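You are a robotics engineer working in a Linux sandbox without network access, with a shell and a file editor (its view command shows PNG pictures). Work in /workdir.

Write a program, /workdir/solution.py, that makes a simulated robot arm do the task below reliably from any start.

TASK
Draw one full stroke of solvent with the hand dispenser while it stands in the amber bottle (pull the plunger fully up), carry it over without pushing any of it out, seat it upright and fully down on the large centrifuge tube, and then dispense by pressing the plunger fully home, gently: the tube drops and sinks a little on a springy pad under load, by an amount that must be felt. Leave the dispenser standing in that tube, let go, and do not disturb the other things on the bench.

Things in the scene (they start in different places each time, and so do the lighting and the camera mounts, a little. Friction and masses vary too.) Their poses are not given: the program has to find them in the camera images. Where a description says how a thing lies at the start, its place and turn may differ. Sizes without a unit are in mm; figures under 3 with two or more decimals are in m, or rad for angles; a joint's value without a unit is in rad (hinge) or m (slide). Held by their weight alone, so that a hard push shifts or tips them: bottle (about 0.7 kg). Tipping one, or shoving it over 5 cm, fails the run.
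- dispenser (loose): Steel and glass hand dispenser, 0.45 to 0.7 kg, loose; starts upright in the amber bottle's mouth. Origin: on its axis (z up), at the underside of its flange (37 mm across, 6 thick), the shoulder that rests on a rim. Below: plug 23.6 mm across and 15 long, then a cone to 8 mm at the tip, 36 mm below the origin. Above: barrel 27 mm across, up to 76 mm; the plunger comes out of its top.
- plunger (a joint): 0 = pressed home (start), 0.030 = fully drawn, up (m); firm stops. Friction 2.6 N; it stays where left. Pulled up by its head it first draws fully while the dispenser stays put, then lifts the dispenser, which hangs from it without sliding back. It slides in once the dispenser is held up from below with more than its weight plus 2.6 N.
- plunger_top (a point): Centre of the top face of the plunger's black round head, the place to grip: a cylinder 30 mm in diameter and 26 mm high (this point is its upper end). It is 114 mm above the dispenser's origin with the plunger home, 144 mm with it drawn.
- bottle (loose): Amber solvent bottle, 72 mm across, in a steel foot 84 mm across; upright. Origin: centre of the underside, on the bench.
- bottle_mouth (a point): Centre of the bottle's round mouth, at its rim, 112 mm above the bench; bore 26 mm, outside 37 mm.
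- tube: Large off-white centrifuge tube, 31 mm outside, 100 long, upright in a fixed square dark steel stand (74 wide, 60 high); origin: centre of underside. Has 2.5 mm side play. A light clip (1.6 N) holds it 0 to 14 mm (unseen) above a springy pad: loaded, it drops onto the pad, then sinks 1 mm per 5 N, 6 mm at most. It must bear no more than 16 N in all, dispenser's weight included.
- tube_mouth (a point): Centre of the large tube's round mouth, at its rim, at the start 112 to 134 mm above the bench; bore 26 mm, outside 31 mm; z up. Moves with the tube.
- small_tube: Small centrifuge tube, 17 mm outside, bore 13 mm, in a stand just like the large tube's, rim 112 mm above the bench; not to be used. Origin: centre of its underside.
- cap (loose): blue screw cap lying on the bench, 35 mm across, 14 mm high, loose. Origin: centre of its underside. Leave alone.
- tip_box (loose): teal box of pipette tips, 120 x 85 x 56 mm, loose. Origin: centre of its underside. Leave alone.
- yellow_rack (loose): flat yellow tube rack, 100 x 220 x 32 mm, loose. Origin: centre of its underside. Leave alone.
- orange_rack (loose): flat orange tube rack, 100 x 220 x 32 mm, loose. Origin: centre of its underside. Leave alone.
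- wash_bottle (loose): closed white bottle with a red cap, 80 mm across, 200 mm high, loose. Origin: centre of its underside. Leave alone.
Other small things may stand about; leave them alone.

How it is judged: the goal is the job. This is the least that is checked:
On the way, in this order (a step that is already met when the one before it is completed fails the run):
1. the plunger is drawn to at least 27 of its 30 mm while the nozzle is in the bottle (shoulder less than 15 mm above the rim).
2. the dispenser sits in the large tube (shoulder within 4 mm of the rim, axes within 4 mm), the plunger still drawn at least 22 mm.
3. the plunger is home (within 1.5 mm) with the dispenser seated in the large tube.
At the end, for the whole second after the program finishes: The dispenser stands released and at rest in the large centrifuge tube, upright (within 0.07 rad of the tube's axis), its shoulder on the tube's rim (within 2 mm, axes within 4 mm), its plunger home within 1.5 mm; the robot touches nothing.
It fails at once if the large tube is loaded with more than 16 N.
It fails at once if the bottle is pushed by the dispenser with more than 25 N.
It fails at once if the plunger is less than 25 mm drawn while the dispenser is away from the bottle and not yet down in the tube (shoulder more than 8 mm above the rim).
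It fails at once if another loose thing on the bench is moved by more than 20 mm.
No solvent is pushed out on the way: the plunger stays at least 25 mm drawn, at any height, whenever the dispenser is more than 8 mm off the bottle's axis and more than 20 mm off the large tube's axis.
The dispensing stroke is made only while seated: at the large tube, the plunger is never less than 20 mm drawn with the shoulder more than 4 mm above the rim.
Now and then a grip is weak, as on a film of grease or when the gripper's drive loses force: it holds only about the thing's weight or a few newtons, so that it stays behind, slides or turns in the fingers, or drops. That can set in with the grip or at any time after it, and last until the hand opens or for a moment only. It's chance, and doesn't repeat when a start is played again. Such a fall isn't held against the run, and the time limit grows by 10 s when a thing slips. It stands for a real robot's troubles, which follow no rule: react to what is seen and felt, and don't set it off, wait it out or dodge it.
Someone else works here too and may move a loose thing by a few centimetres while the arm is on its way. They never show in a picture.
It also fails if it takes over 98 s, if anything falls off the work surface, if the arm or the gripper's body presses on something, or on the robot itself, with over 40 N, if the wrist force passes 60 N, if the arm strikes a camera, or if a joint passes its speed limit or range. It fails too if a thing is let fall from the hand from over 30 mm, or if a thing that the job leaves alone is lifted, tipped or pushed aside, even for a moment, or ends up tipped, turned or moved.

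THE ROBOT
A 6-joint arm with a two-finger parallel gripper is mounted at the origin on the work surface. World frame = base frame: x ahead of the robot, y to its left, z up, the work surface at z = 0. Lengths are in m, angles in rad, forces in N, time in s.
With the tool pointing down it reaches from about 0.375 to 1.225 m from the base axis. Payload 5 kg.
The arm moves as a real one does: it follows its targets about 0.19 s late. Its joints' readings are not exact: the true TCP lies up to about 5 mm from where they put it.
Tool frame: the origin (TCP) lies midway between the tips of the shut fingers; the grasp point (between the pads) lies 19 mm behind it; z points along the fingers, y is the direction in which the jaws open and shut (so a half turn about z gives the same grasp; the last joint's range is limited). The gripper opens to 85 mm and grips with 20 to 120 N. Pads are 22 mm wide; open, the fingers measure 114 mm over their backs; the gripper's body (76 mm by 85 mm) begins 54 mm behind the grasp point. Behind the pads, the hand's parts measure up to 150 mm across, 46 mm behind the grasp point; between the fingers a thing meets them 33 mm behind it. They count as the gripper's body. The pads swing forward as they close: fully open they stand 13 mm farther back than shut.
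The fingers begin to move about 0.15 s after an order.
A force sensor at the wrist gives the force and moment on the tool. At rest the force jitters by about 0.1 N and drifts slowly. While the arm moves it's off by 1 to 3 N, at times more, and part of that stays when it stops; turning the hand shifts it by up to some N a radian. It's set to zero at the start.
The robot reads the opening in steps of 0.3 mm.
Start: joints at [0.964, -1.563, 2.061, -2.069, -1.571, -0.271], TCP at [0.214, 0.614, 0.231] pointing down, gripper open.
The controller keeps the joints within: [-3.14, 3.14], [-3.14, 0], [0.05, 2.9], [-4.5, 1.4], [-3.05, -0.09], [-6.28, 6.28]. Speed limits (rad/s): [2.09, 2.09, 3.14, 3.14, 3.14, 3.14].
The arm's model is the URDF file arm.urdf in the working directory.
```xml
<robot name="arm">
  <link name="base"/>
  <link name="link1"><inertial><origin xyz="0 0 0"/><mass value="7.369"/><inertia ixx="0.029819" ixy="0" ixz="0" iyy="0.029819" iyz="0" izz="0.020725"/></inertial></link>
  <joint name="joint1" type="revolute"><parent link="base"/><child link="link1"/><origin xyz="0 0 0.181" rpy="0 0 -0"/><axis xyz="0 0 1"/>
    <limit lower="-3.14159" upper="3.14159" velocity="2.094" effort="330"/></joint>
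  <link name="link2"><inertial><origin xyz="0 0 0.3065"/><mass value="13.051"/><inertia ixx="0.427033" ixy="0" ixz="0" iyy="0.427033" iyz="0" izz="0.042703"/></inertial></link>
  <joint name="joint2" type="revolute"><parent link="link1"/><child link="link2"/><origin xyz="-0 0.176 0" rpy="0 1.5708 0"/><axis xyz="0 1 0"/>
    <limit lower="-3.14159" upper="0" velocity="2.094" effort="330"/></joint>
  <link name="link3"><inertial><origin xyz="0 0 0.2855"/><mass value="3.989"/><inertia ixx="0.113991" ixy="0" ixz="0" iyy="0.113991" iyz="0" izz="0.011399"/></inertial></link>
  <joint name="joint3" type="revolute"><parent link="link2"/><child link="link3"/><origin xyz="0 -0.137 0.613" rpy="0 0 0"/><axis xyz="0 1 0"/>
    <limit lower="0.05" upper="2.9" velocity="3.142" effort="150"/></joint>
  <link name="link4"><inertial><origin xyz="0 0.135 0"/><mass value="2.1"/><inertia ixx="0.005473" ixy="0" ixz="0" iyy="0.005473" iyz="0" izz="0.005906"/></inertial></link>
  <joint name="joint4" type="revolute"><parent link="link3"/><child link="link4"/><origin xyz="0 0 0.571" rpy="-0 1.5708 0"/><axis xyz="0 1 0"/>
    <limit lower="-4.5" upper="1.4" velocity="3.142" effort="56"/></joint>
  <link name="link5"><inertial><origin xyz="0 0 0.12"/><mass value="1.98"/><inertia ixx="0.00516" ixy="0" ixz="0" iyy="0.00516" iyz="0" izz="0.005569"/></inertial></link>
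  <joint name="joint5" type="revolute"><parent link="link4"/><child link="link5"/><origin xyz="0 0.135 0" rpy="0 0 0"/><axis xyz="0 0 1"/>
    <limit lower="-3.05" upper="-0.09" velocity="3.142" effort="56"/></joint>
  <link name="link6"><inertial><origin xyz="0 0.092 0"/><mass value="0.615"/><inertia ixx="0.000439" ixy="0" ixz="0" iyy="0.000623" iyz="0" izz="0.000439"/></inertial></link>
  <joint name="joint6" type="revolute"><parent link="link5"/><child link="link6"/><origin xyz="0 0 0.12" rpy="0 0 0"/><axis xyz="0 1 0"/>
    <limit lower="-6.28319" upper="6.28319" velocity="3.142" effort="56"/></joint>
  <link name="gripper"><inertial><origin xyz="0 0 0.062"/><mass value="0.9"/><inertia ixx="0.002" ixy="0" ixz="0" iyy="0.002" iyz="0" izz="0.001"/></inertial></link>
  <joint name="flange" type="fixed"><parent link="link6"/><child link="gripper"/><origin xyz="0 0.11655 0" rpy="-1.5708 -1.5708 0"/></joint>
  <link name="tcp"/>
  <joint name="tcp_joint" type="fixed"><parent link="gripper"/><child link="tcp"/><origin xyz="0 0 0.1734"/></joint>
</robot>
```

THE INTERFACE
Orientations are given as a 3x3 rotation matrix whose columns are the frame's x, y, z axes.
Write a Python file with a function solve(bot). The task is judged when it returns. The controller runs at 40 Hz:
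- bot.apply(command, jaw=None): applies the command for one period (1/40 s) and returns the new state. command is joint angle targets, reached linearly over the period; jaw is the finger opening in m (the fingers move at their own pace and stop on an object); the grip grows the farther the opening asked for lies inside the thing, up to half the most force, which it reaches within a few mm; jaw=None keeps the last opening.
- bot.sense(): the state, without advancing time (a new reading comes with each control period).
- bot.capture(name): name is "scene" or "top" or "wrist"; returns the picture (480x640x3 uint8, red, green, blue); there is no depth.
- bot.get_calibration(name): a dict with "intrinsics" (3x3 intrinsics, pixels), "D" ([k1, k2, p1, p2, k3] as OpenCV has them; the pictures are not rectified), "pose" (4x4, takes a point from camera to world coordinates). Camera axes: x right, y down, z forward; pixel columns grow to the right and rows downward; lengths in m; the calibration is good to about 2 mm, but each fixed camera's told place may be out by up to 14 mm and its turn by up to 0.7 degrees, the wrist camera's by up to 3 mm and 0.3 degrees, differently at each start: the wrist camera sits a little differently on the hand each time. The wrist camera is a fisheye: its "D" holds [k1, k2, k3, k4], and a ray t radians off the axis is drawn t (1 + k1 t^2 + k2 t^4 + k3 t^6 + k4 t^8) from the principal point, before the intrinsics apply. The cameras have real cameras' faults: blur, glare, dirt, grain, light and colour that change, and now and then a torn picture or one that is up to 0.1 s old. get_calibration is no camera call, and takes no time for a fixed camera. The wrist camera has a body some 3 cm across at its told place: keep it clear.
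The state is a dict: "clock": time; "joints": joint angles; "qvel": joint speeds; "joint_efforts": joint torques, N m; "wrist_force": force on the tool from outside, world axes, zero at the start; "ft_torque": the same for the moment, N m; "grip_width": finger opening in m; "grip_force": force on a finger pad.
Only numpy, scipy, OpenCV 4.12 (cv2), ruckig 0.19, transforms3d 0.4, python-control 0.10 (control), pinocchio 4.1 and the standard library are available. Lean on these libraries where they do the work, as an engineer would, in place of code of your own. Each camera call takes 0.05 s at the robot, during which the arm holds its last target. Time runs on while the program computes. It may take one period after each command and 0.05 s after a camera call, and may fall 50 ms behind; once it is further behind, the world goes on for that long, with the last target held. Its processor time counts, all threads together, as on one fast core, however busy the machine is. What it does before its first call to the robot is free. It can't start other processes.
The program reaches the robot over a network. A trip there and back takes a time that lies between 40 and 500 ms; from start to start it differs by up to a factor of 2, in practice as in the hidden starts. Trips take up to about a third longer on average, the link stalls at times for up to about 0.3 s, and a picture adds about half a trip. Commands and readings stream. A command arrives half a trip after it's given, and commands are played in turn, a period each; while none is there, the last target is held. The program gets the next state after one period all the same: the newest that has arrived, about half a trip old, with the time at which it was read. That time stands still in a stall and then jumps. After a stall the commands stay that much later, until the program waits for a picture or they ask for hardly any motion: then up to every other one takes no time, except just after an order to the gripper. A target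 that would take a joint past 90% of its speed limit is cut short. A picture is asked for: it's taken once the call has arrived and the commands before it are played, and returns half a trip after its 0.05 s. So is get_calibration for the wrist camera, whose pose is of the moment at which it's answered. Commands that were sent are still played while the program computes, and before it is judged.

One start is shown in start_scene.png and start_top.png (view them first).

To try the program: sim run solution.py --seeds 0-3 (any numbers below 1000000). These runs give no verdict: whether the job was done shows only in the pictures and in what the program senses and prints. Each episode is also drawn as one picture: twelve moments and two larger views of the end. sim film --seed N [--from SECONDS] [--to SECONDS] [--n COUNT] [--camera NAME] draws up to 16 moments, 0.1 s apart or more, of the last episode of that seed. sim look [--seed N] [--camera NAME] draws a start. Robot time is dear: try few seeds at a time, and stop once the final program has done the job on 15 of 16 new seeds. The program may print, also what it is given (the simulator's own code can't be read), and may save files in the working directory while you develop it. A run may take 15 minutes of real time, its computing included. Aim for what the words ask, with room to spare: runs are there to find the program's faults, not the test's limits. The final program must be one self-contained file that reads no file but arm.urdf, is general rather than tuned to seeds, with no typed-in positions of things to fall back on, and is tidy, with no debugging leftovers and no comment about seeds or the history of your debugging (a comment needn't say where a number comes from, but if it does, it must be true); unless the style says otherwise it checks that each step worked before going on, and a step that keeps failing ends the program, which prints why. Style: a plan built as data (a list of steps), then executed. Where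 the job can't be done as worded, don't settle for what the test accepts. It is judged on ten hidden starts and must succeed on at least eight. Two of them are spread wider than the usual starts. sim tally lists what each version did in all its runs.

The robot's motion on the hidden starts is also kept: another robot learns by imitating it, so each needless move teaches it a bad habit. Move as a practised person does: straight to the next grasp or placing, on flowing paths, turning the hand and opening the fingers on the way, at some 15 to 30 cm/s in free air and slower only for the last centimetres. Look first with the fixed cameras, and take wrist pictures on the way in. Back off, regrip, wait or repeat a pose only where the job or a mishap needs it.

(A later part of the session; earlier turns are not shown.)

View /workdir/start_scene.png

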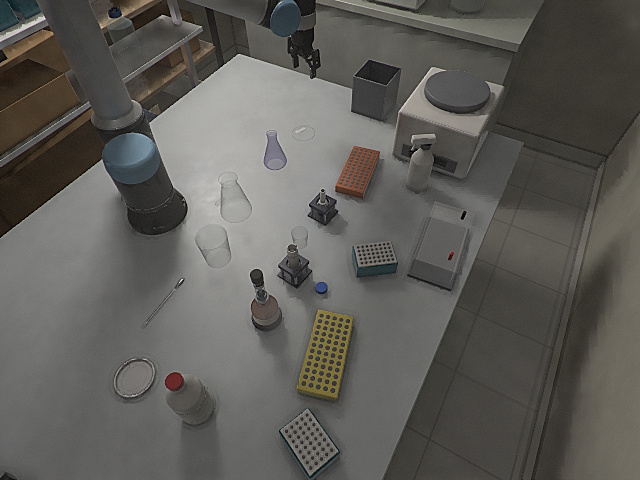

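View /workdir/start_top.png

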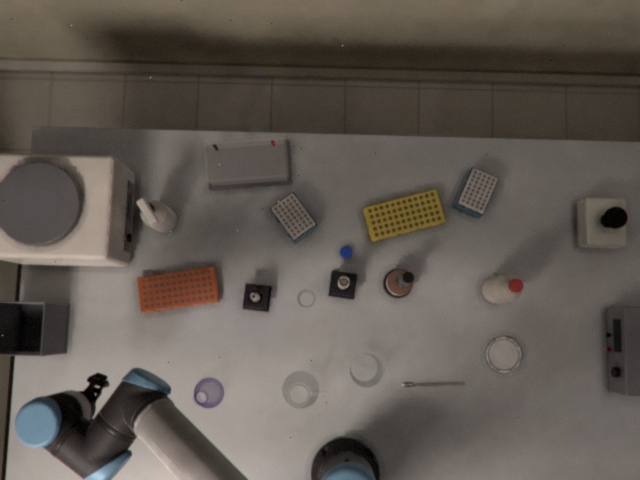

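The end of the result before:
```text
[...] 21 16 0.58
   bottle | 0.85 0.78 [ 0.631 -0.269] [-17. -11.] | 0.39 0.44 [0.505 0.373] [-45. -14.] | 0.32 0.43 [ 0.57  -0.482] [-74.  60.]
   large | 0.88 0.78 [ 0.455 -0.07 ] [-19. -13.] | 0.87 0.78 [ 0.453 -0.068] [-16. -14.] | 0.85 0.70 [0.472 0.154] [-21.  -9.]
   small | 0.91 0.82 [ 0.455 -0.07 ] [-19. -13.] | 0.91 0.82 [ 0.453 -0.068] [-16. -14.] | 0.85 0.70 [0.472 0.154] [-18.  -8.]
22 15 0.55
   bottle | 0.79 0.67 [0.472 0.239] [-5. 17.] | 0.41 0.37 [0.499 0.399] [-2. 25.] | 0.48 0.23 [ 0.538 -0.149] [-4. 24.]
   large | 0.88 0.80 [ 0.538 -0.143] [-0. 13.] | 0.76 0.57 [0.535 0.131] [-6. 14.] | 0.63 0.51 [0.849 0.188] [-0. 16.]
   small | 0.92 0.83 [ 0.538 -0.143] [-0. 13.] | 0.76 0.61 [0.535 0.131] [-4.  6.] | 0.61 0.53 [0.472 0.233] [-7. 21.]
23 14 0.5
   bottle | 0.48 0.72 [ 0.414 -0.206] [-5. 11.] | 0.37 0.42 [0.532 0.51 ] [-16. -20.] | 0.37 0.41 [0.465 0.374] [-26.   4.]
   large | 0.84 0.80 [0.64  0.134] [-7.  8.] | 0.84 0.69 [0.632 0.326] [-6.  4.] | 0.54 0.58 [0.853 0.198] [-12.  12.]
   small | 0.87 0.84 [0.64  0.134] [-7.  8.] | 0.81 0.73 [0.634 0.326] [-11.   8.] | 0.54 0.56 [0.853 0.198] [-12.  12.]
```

```bash
cd /workdir; cat > probe_tail.py <<'E'

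import pinocchio as pin, pickle, os, time
M=pin.buildModelFromUrdf("arm.urdf"); Dt=M.createData(); TCP=M.getFrameId("tcp")
def fk(q):
    pin.framesForwardKinematics(M,Dt,np.asarray(q,float)); return Dt.oMf[TCP].homogeneous.copy()
def ik(q,p,R):
    q=q.copy()
    for _ in range(10):
        T=fk(q); e=np.r_[p-T[:3,3],pin.log3(R@T[:3,:3].T)]
        if np.linalg.norm(e)<1e-6:break
        q+=np.linalg.solve(pin.computeFrameJacobian(M,Dt,q,TCP,pin.LOCAL_WORLD_ALIGNED),e)
    return q
def solve(bot):
    cv2.setNumThreads(1)
    q=np.array(bot.sense()['joints']); T0=fk(q); print(T0.round(4))
    wc=bot.get_calibration('wrist'); X=np.linalg.inv(T0)@wc['pose']; print(X.round(5))
    o=survey([(Camera(bot.get_calibration(n)),bot.capture(n)) for n in("top","scene")])
    pos=lambda b:(b[1][0][1]+b[1][1][1])/2
    B=pos(max(o['bottle'],key=lambda a:a[0])); S=[]
    for b in sorted(o['large'],key=lambda a:-a[0]):
        if all(np.linalg.norm(pos(b)-s)>.05 for s in S):S.append(pos(b))
    log=[];pics=[];st=dict(q=q,p=T0[:3,3].copy(),yaw=0.)
    def go(p,yaw,v=.15):
        p0,y0=st['p'],st['yaw'];n=int(40*max(np.linalg.norm(p-p0)/v,.8,abs(yaw-y0)))
        for i in range(1,n+16):
            u=min(i/n,1);s=u**3*(10-15*u+6*u*u)
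            st['q']=ik(st['q'],p0+(p-p0)*s,pin.utils.rotate('z',y0+(yaw-y0)*s)@T0[:3,:3])
            log.append((bot.apply(st['q']),st['q']))
        st.update(p=p,yaw=yaw)
        im=bot.capture('wrist');pics.append((im,fk(bot.sense()['joints'])@X))
    go(np.r_[st['p'][:2],.33],0)
    go(np.r_[B,.33],-1.49);go(np.r_[B,.27],-1.49);go(np.r_[B-[.1,0],.30],-1.49)
    for s in S[:2]:
        go(np.r_[s+[0,.05],.32],-1.49)
    go(np.r_[s+[-.15,0],.25],-1.49)
    pickle.dump(dict(log=log,pics=pics,wc=wc,X=X,B=B,S=S),open('/workdir/data/p%d.pkl'%(time.time()*10),'wb'))
E
sed '/^if __name__/,$d' fx.py | cat - probe_tail.py > probe.py; sim run probe.py --seeds 11-12; cat > m3.py <<'E'
import pickle,glob,cv2,numpy as np
for k,f in enumerate(sorted(glob.glob('data/p*.pkl'))):
    d=pickle.load(open(f,'rb')); ims=[i[...,::-1] for i,_ in d['pics'][1:]]
    cv2.imwrite(f'pics/p{k}.png',np.vstack([np.hstack(ims[:3]),np.hstack(ims[3:6])]))
    for s,q in d['log'][::20]: print(round(s['clock'],2),s['wrist_force'].round(2),s['ft_torque'].round(3),(q-s['joints']).round(4)) if k==0 else 0
E
python m3.py
```

```text
seed 11: ran (21.02 s, 0.67 s of it while the program computed)
  peaks (forces smoothed over 0.04 s; joint_speed as a share of its limit): {'wrist_N': 1.67, 'joint_speed': 0.26}
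  printed:
    [[ 3.295e-01  9.441e-01  1.000e-04  2.142e-01]
     [ 9.441e-01 -3.295e-01  1.000e-04  6.137e-01]
     [ 2.000e-04  0.000e+00 -1.000e+00  2.314e-01]
     [ 0.000e+00  0.000e+00  0.000e+00  1.000e+00]]
    [[-7.0000e-04 -9.6406e-01 -2.6569e-01  6.7090e-02]
     [ 1.0000e+00 -7.6000e-04  1.1000e-04 -1.7910e-02]
     [-3.0000e-04 -2.6569e-01  9.6406e-01 -1.4234e-01]
     [ 0.0000e+00  0.0000e+00  0.0000e+00  1.0000e+00]]
seed 12: ran (21.37 s, 0.62 s of it while the program computed)
  peaks (forces smoothed over 0.04 s; joint_speed as a share of its limit): {'wrist_N': 1.08, 'joint_speed': 0.3}
  printed:
    [[ 3.295e-01  9.442e-01  0.000e+00  2.142e-01]
     [ 9.442e-01 -3.295e-01  1.000e-04  6.137e-01]
     [ 1.000e-04  0.000e+00 -1.000e+00  2.313e-01]
     [ 0.000e+00  0.000e+00  0.000e+00  1.000e+00]]
    [[-7.2000e-04 -9.6408e-01 -2.6562e-01  6.7100e-02]
     [ 1.0000e+00 -7.8000e-04  1.2000e-04 -1.7910e-02]
     [-3.2000e-04 -2.6562e-01  9.6408e-01 -1.4236e-01]
     [ 0.0000e+00  0.0000e+00  0.0000e+00  1.0000e+00]]
seed 11 drawn, picture: /workdir/pics/film_26_11.png
seed 12 drawn, picture: /workdir/pics/film_26_12.png
2 run
1.55 [-0.17 -0.09  0.25] [-0.013 -0.009  0.   ] [ 0.     -0.     -0.0001  0.0001  0.     -0.    ]
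2.05 [ 0.69  0.23 -0.43] [-0.003 -0.009 -0.015] [-0.     -0.0538 -0.0877  0.1411 -0.     -0.    ]
2.55 [-0.35 -0.2   1.7 ] [-0.012 -0.017  0.005] [-0.     -0.01   -0.022   0.0326  0.     -0.    ]
3.58 [-0.17  0.18  0.04] [-0.012 -0.001 -0.006] [-0.0022 -0.002   0.0018  0.0001  0.      0.0004]
4.08 [-0.8   0.97  0.26] [ 0.008 -0.009 -0.002] [-0.0238 -0.0207  0.0189  0.0018 -0.      0.0038]
4.58 [-0.12  0.02  0.68] [ 0.021 -0.011  0.014] [-0.0687 -0.0545  0.0472  0.0073  0.      0.0057]
5.02 [0.09 1.04 0.07] [0.01  0.004 0.007] [-0.1463 -0.097   0.0761  0.0208 -0.     -0.0058]
5.58 [-1.2   0.54 -0.4 ] [ 0.01  -0.    -0.007] [-0.2111 -0.0986  0.0662  0.0324 -0.     -0.0394]
6.05 [-0.04  0.94 -0.41] [ 0.01   0.019 -0.006] [-0.2883 -0.0709  0.0414  0.0296  0.     -0.0777]
6.58 [-1.68  0.15 -1.09] [-0.003 -0.005 -0.016] [-0.2717  0.0082 -0.0044 -0.0037 -0.     -0.0643]
7.03 [ 0.3   0.24 -0.07] [-0.036 -0.025  0.012] [-0.2297  0.08   -0.0473 -0.0326  0.     -0.015 ]
7.56 [ 1.16 -0.64 -0.76] [-0.017 -0.012  0.006] [-0.1394  0.1025 -0.0702 -0.0323  0.      0.0337]
8.07 [-1.71  0.97 -1.14] [-0.026 -0.023  0.005] [-0.0753  0.0823 -0.0646 -0.0177  0.      0.0438]
8.57 [-0.6  -0.62 -0.06] [-0.038 -0.038  0.014] [-0.0336  0.0453 -0.0389 -0.0065  0.      0.0286]
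9.07 [0.72 0.84 0.25] [-0.011 -0.044  0.012] [-0.0091  0.0134 -0.012  -0.0015  0.      0.009 ]
9.57 [0.07 0.09 0.12] [-0.011 -0.025  0.005] [-0.0004  0.0005 -0.0005 -0.0001  0.      0.0004]
10.46 [-0.19  0.55  0.59] [ 0.002 -0.024 -0.   ] [-0.      0.0195  0.0436 -0.063   0.     -0.    ]
10.91 [-0.95  0.65 -0.52] [ 0.001 -0.029  0.044] [ 0.      0.0162  0.0292 -0.0453 -0.     -0.    ]
11.86 [-0.32  0.34  0.33] [ 0.004 -0.029  0.013] [-0.0173 -0.0337  0.0208  0.0129  0.     -0.0174]
12.32 [0.28 0.11 0.62] [-0.011 -0.104  0.006] [-0.0809 -0.1376  0.0708  0.0664 -0.     -0.0808]
13.35 [-0.33  0.69  0.05] [-0.026 -0.018  0.012] [ 0.0005 -0.0005  0.0002  0.0002 -0.      0.0005]
13.83 [ 0.16 -0.84  0.54] [-0.121 -0.039  0.015] [ 0.1127 -0.0759  0.0353  0.0405  0.      0.1126]
14.33 [-0.78 -1.24 -0.23] [ 0.013 -0.031  0.008] [ 0.1364 -0.0533  0.0165  0.0368  0.      0.1362]
15.28 [-0.3   0.15  0.1 ] [-0.002 -0.026  0.014] [ 0.0001 -0.     -0.     -0.      0.      0.0001]
15.78 [-0.55  0.2  -0.45] [-0.05  -0.016  0.017] [ 0.073  -0.0048  0.0028  0.002   0.      0.0729]
16.26 [-0.83  0.68  1.03] [-0.079 -0.025 -0.002] [ 0.253   0.0271 -0.016  -0.011  -0.      0.2527]
16.77 [-0.61 -0.68 -0.05] [ 0.014 -0.013  0.01 ] [ 0.2083  0.0675 -0.0436 -0.0238 -0.      0.2083]
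17.27 [ 0.2   0.57 -0.27] [ 0.089 -0.011  0.015] [ 0.036   0.0155 -0.0107 -0.0048 -0.      0.0362]
18.21 [-0.37  0.13  0.17] [ 0.004 -0.018  0.019] [-0.0018 -0.0105  0.0125 -0.0019  0.     -0.0017]
18.71 [2.28 1.25 1.37] [ 0.037 -0.132 -0.006] [-0.0337 -0.1694  0.1731 -0.0035 -0.     -0.0338]
19.21 [-1.43  2.76  0.06] [-0.045  0.087  0.007] [-0.0187 -0.076   0.0625  0.0132 -0.     -0.0187]
```

View /workdir/pics/p0.png

View /workdir/pics/p1.png

View /workdir/pics/film_26_12.png

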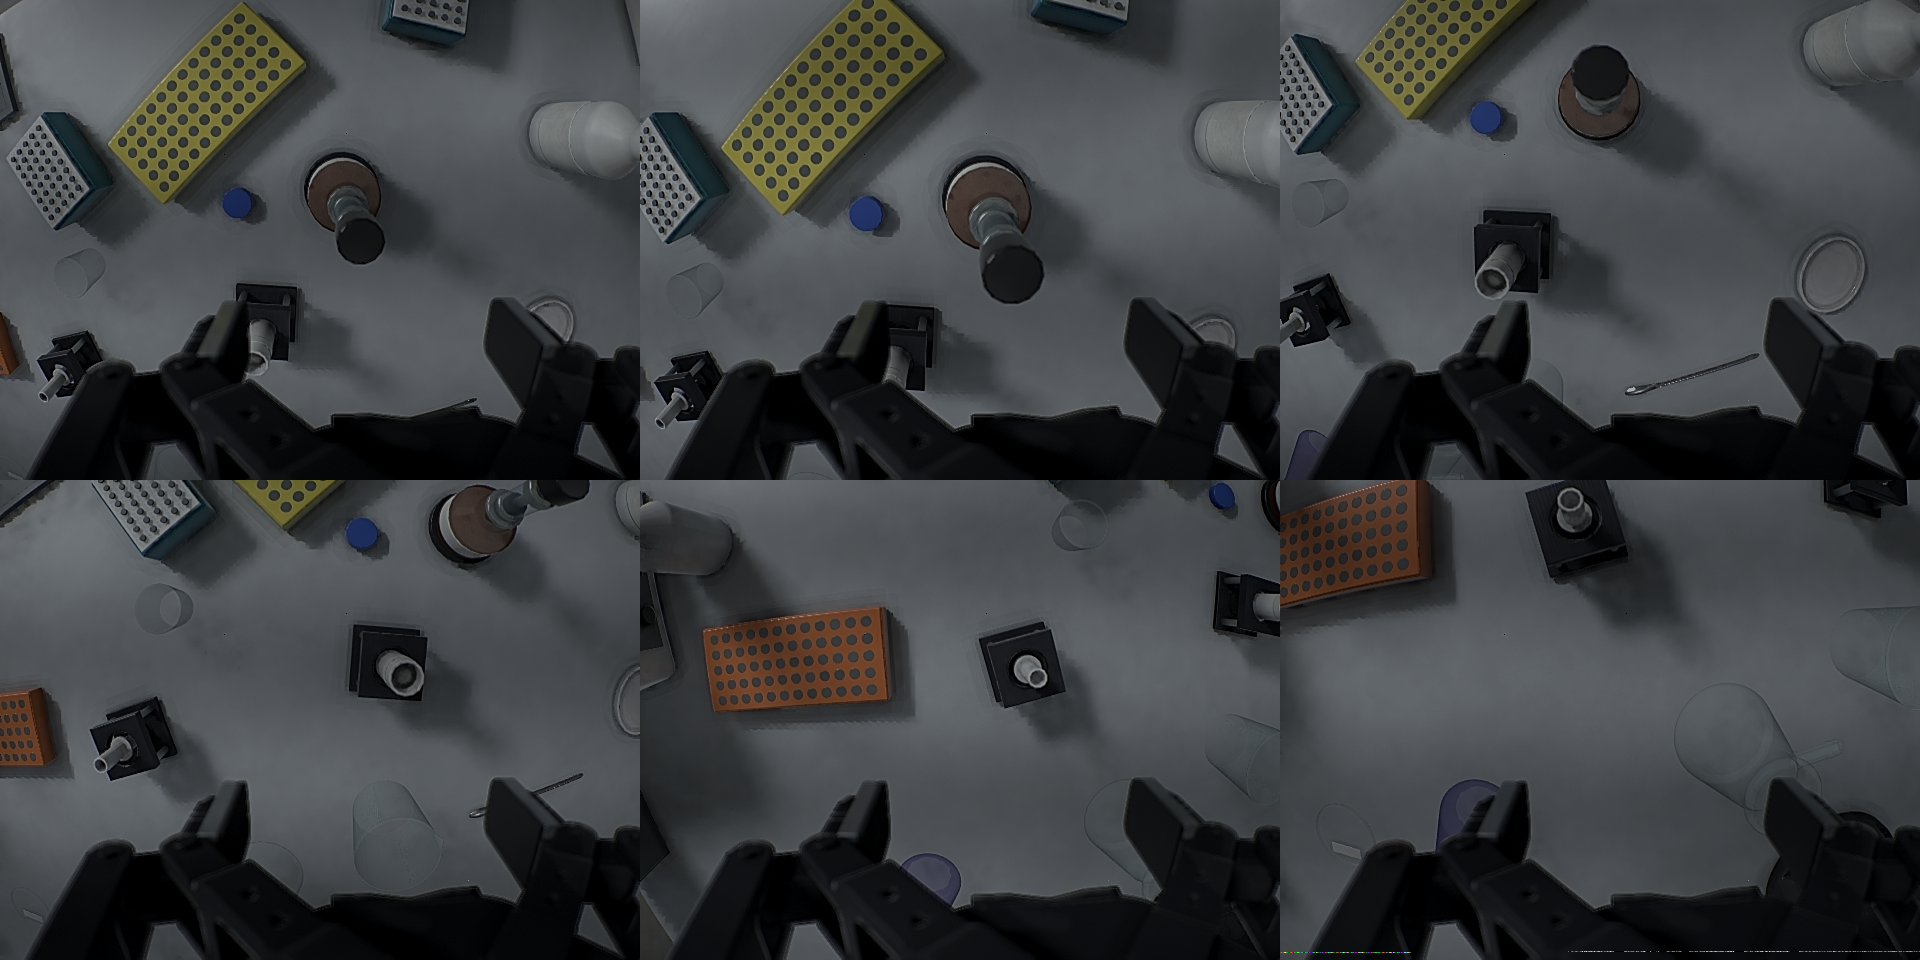

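```text
The path /workdir/pics/p1.png does not exist. Please provide a valid path.
```

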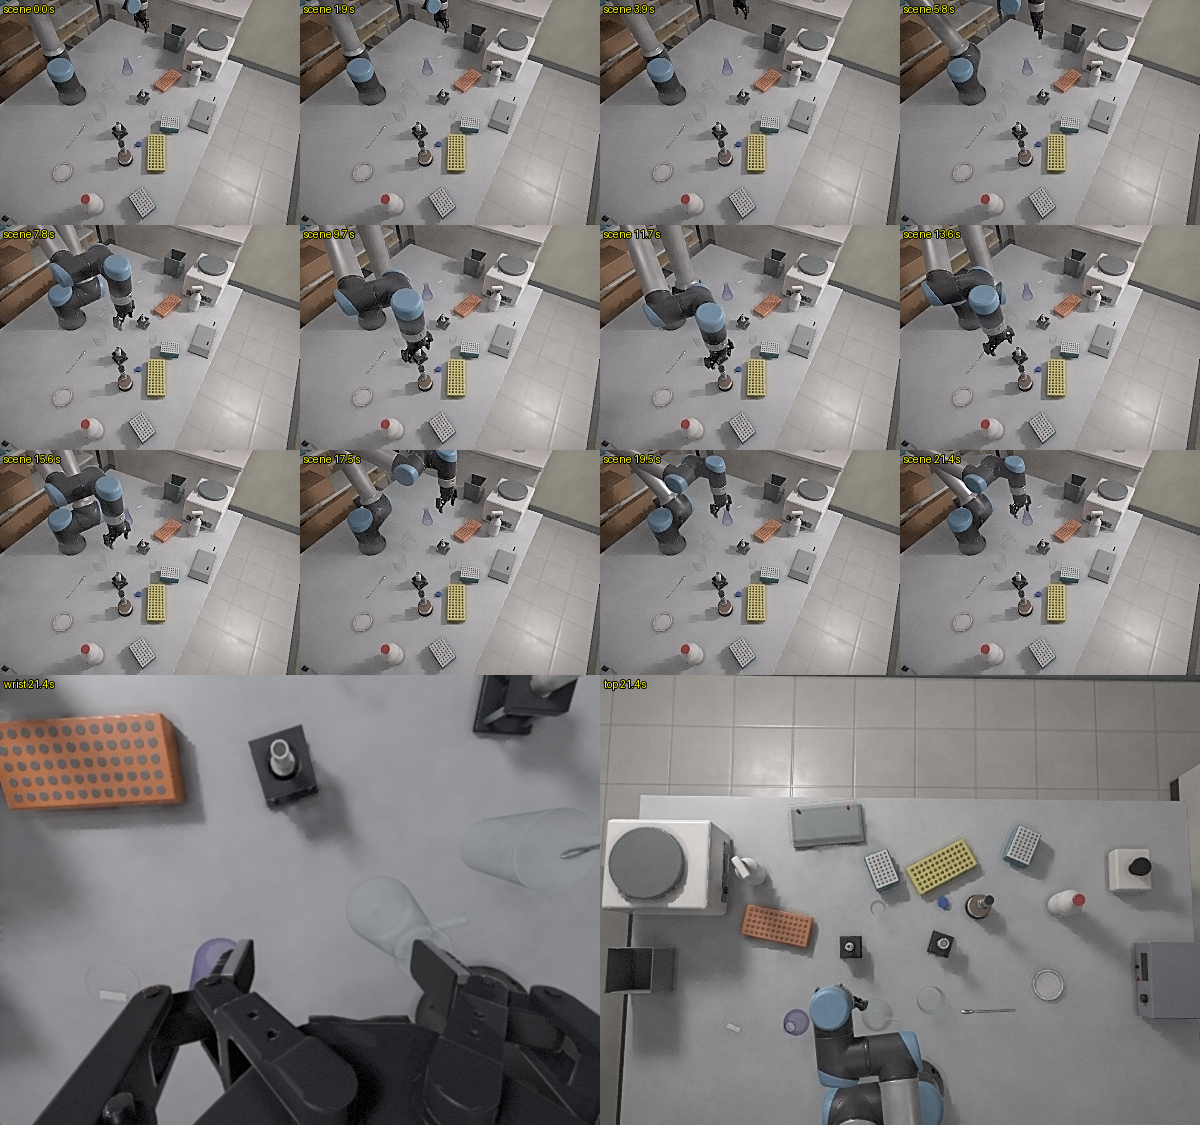

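```bash
cd /workdir; cat > m4.py <<'E'
import pickle,glob,cv2,numpy as np
d=pickle.load(open(sorted(glob.glob('data/p*.pkl'))[0],'rb'))
def z(k,u,v,s=80):
    i=d['pics'][k][0][v-s:v+s,u-s:u+s,::-1]
    return cv2.resize(np.clip(i*2.,0,255).astype(np.uint8),(640,640),interpolation=cv2.INTER_CUBIC)
cv2.imwrite('pics/z.png',np.vstack([np.hstack([z(2,355,230),z(4,390,185,53),z(3,230,255,53)]),np.hstack([z(5,385,185,53),z(2,225,340,53),z(2,510,340,53)])]))
E
python m4.py
```

View /workdir/pics/z.png

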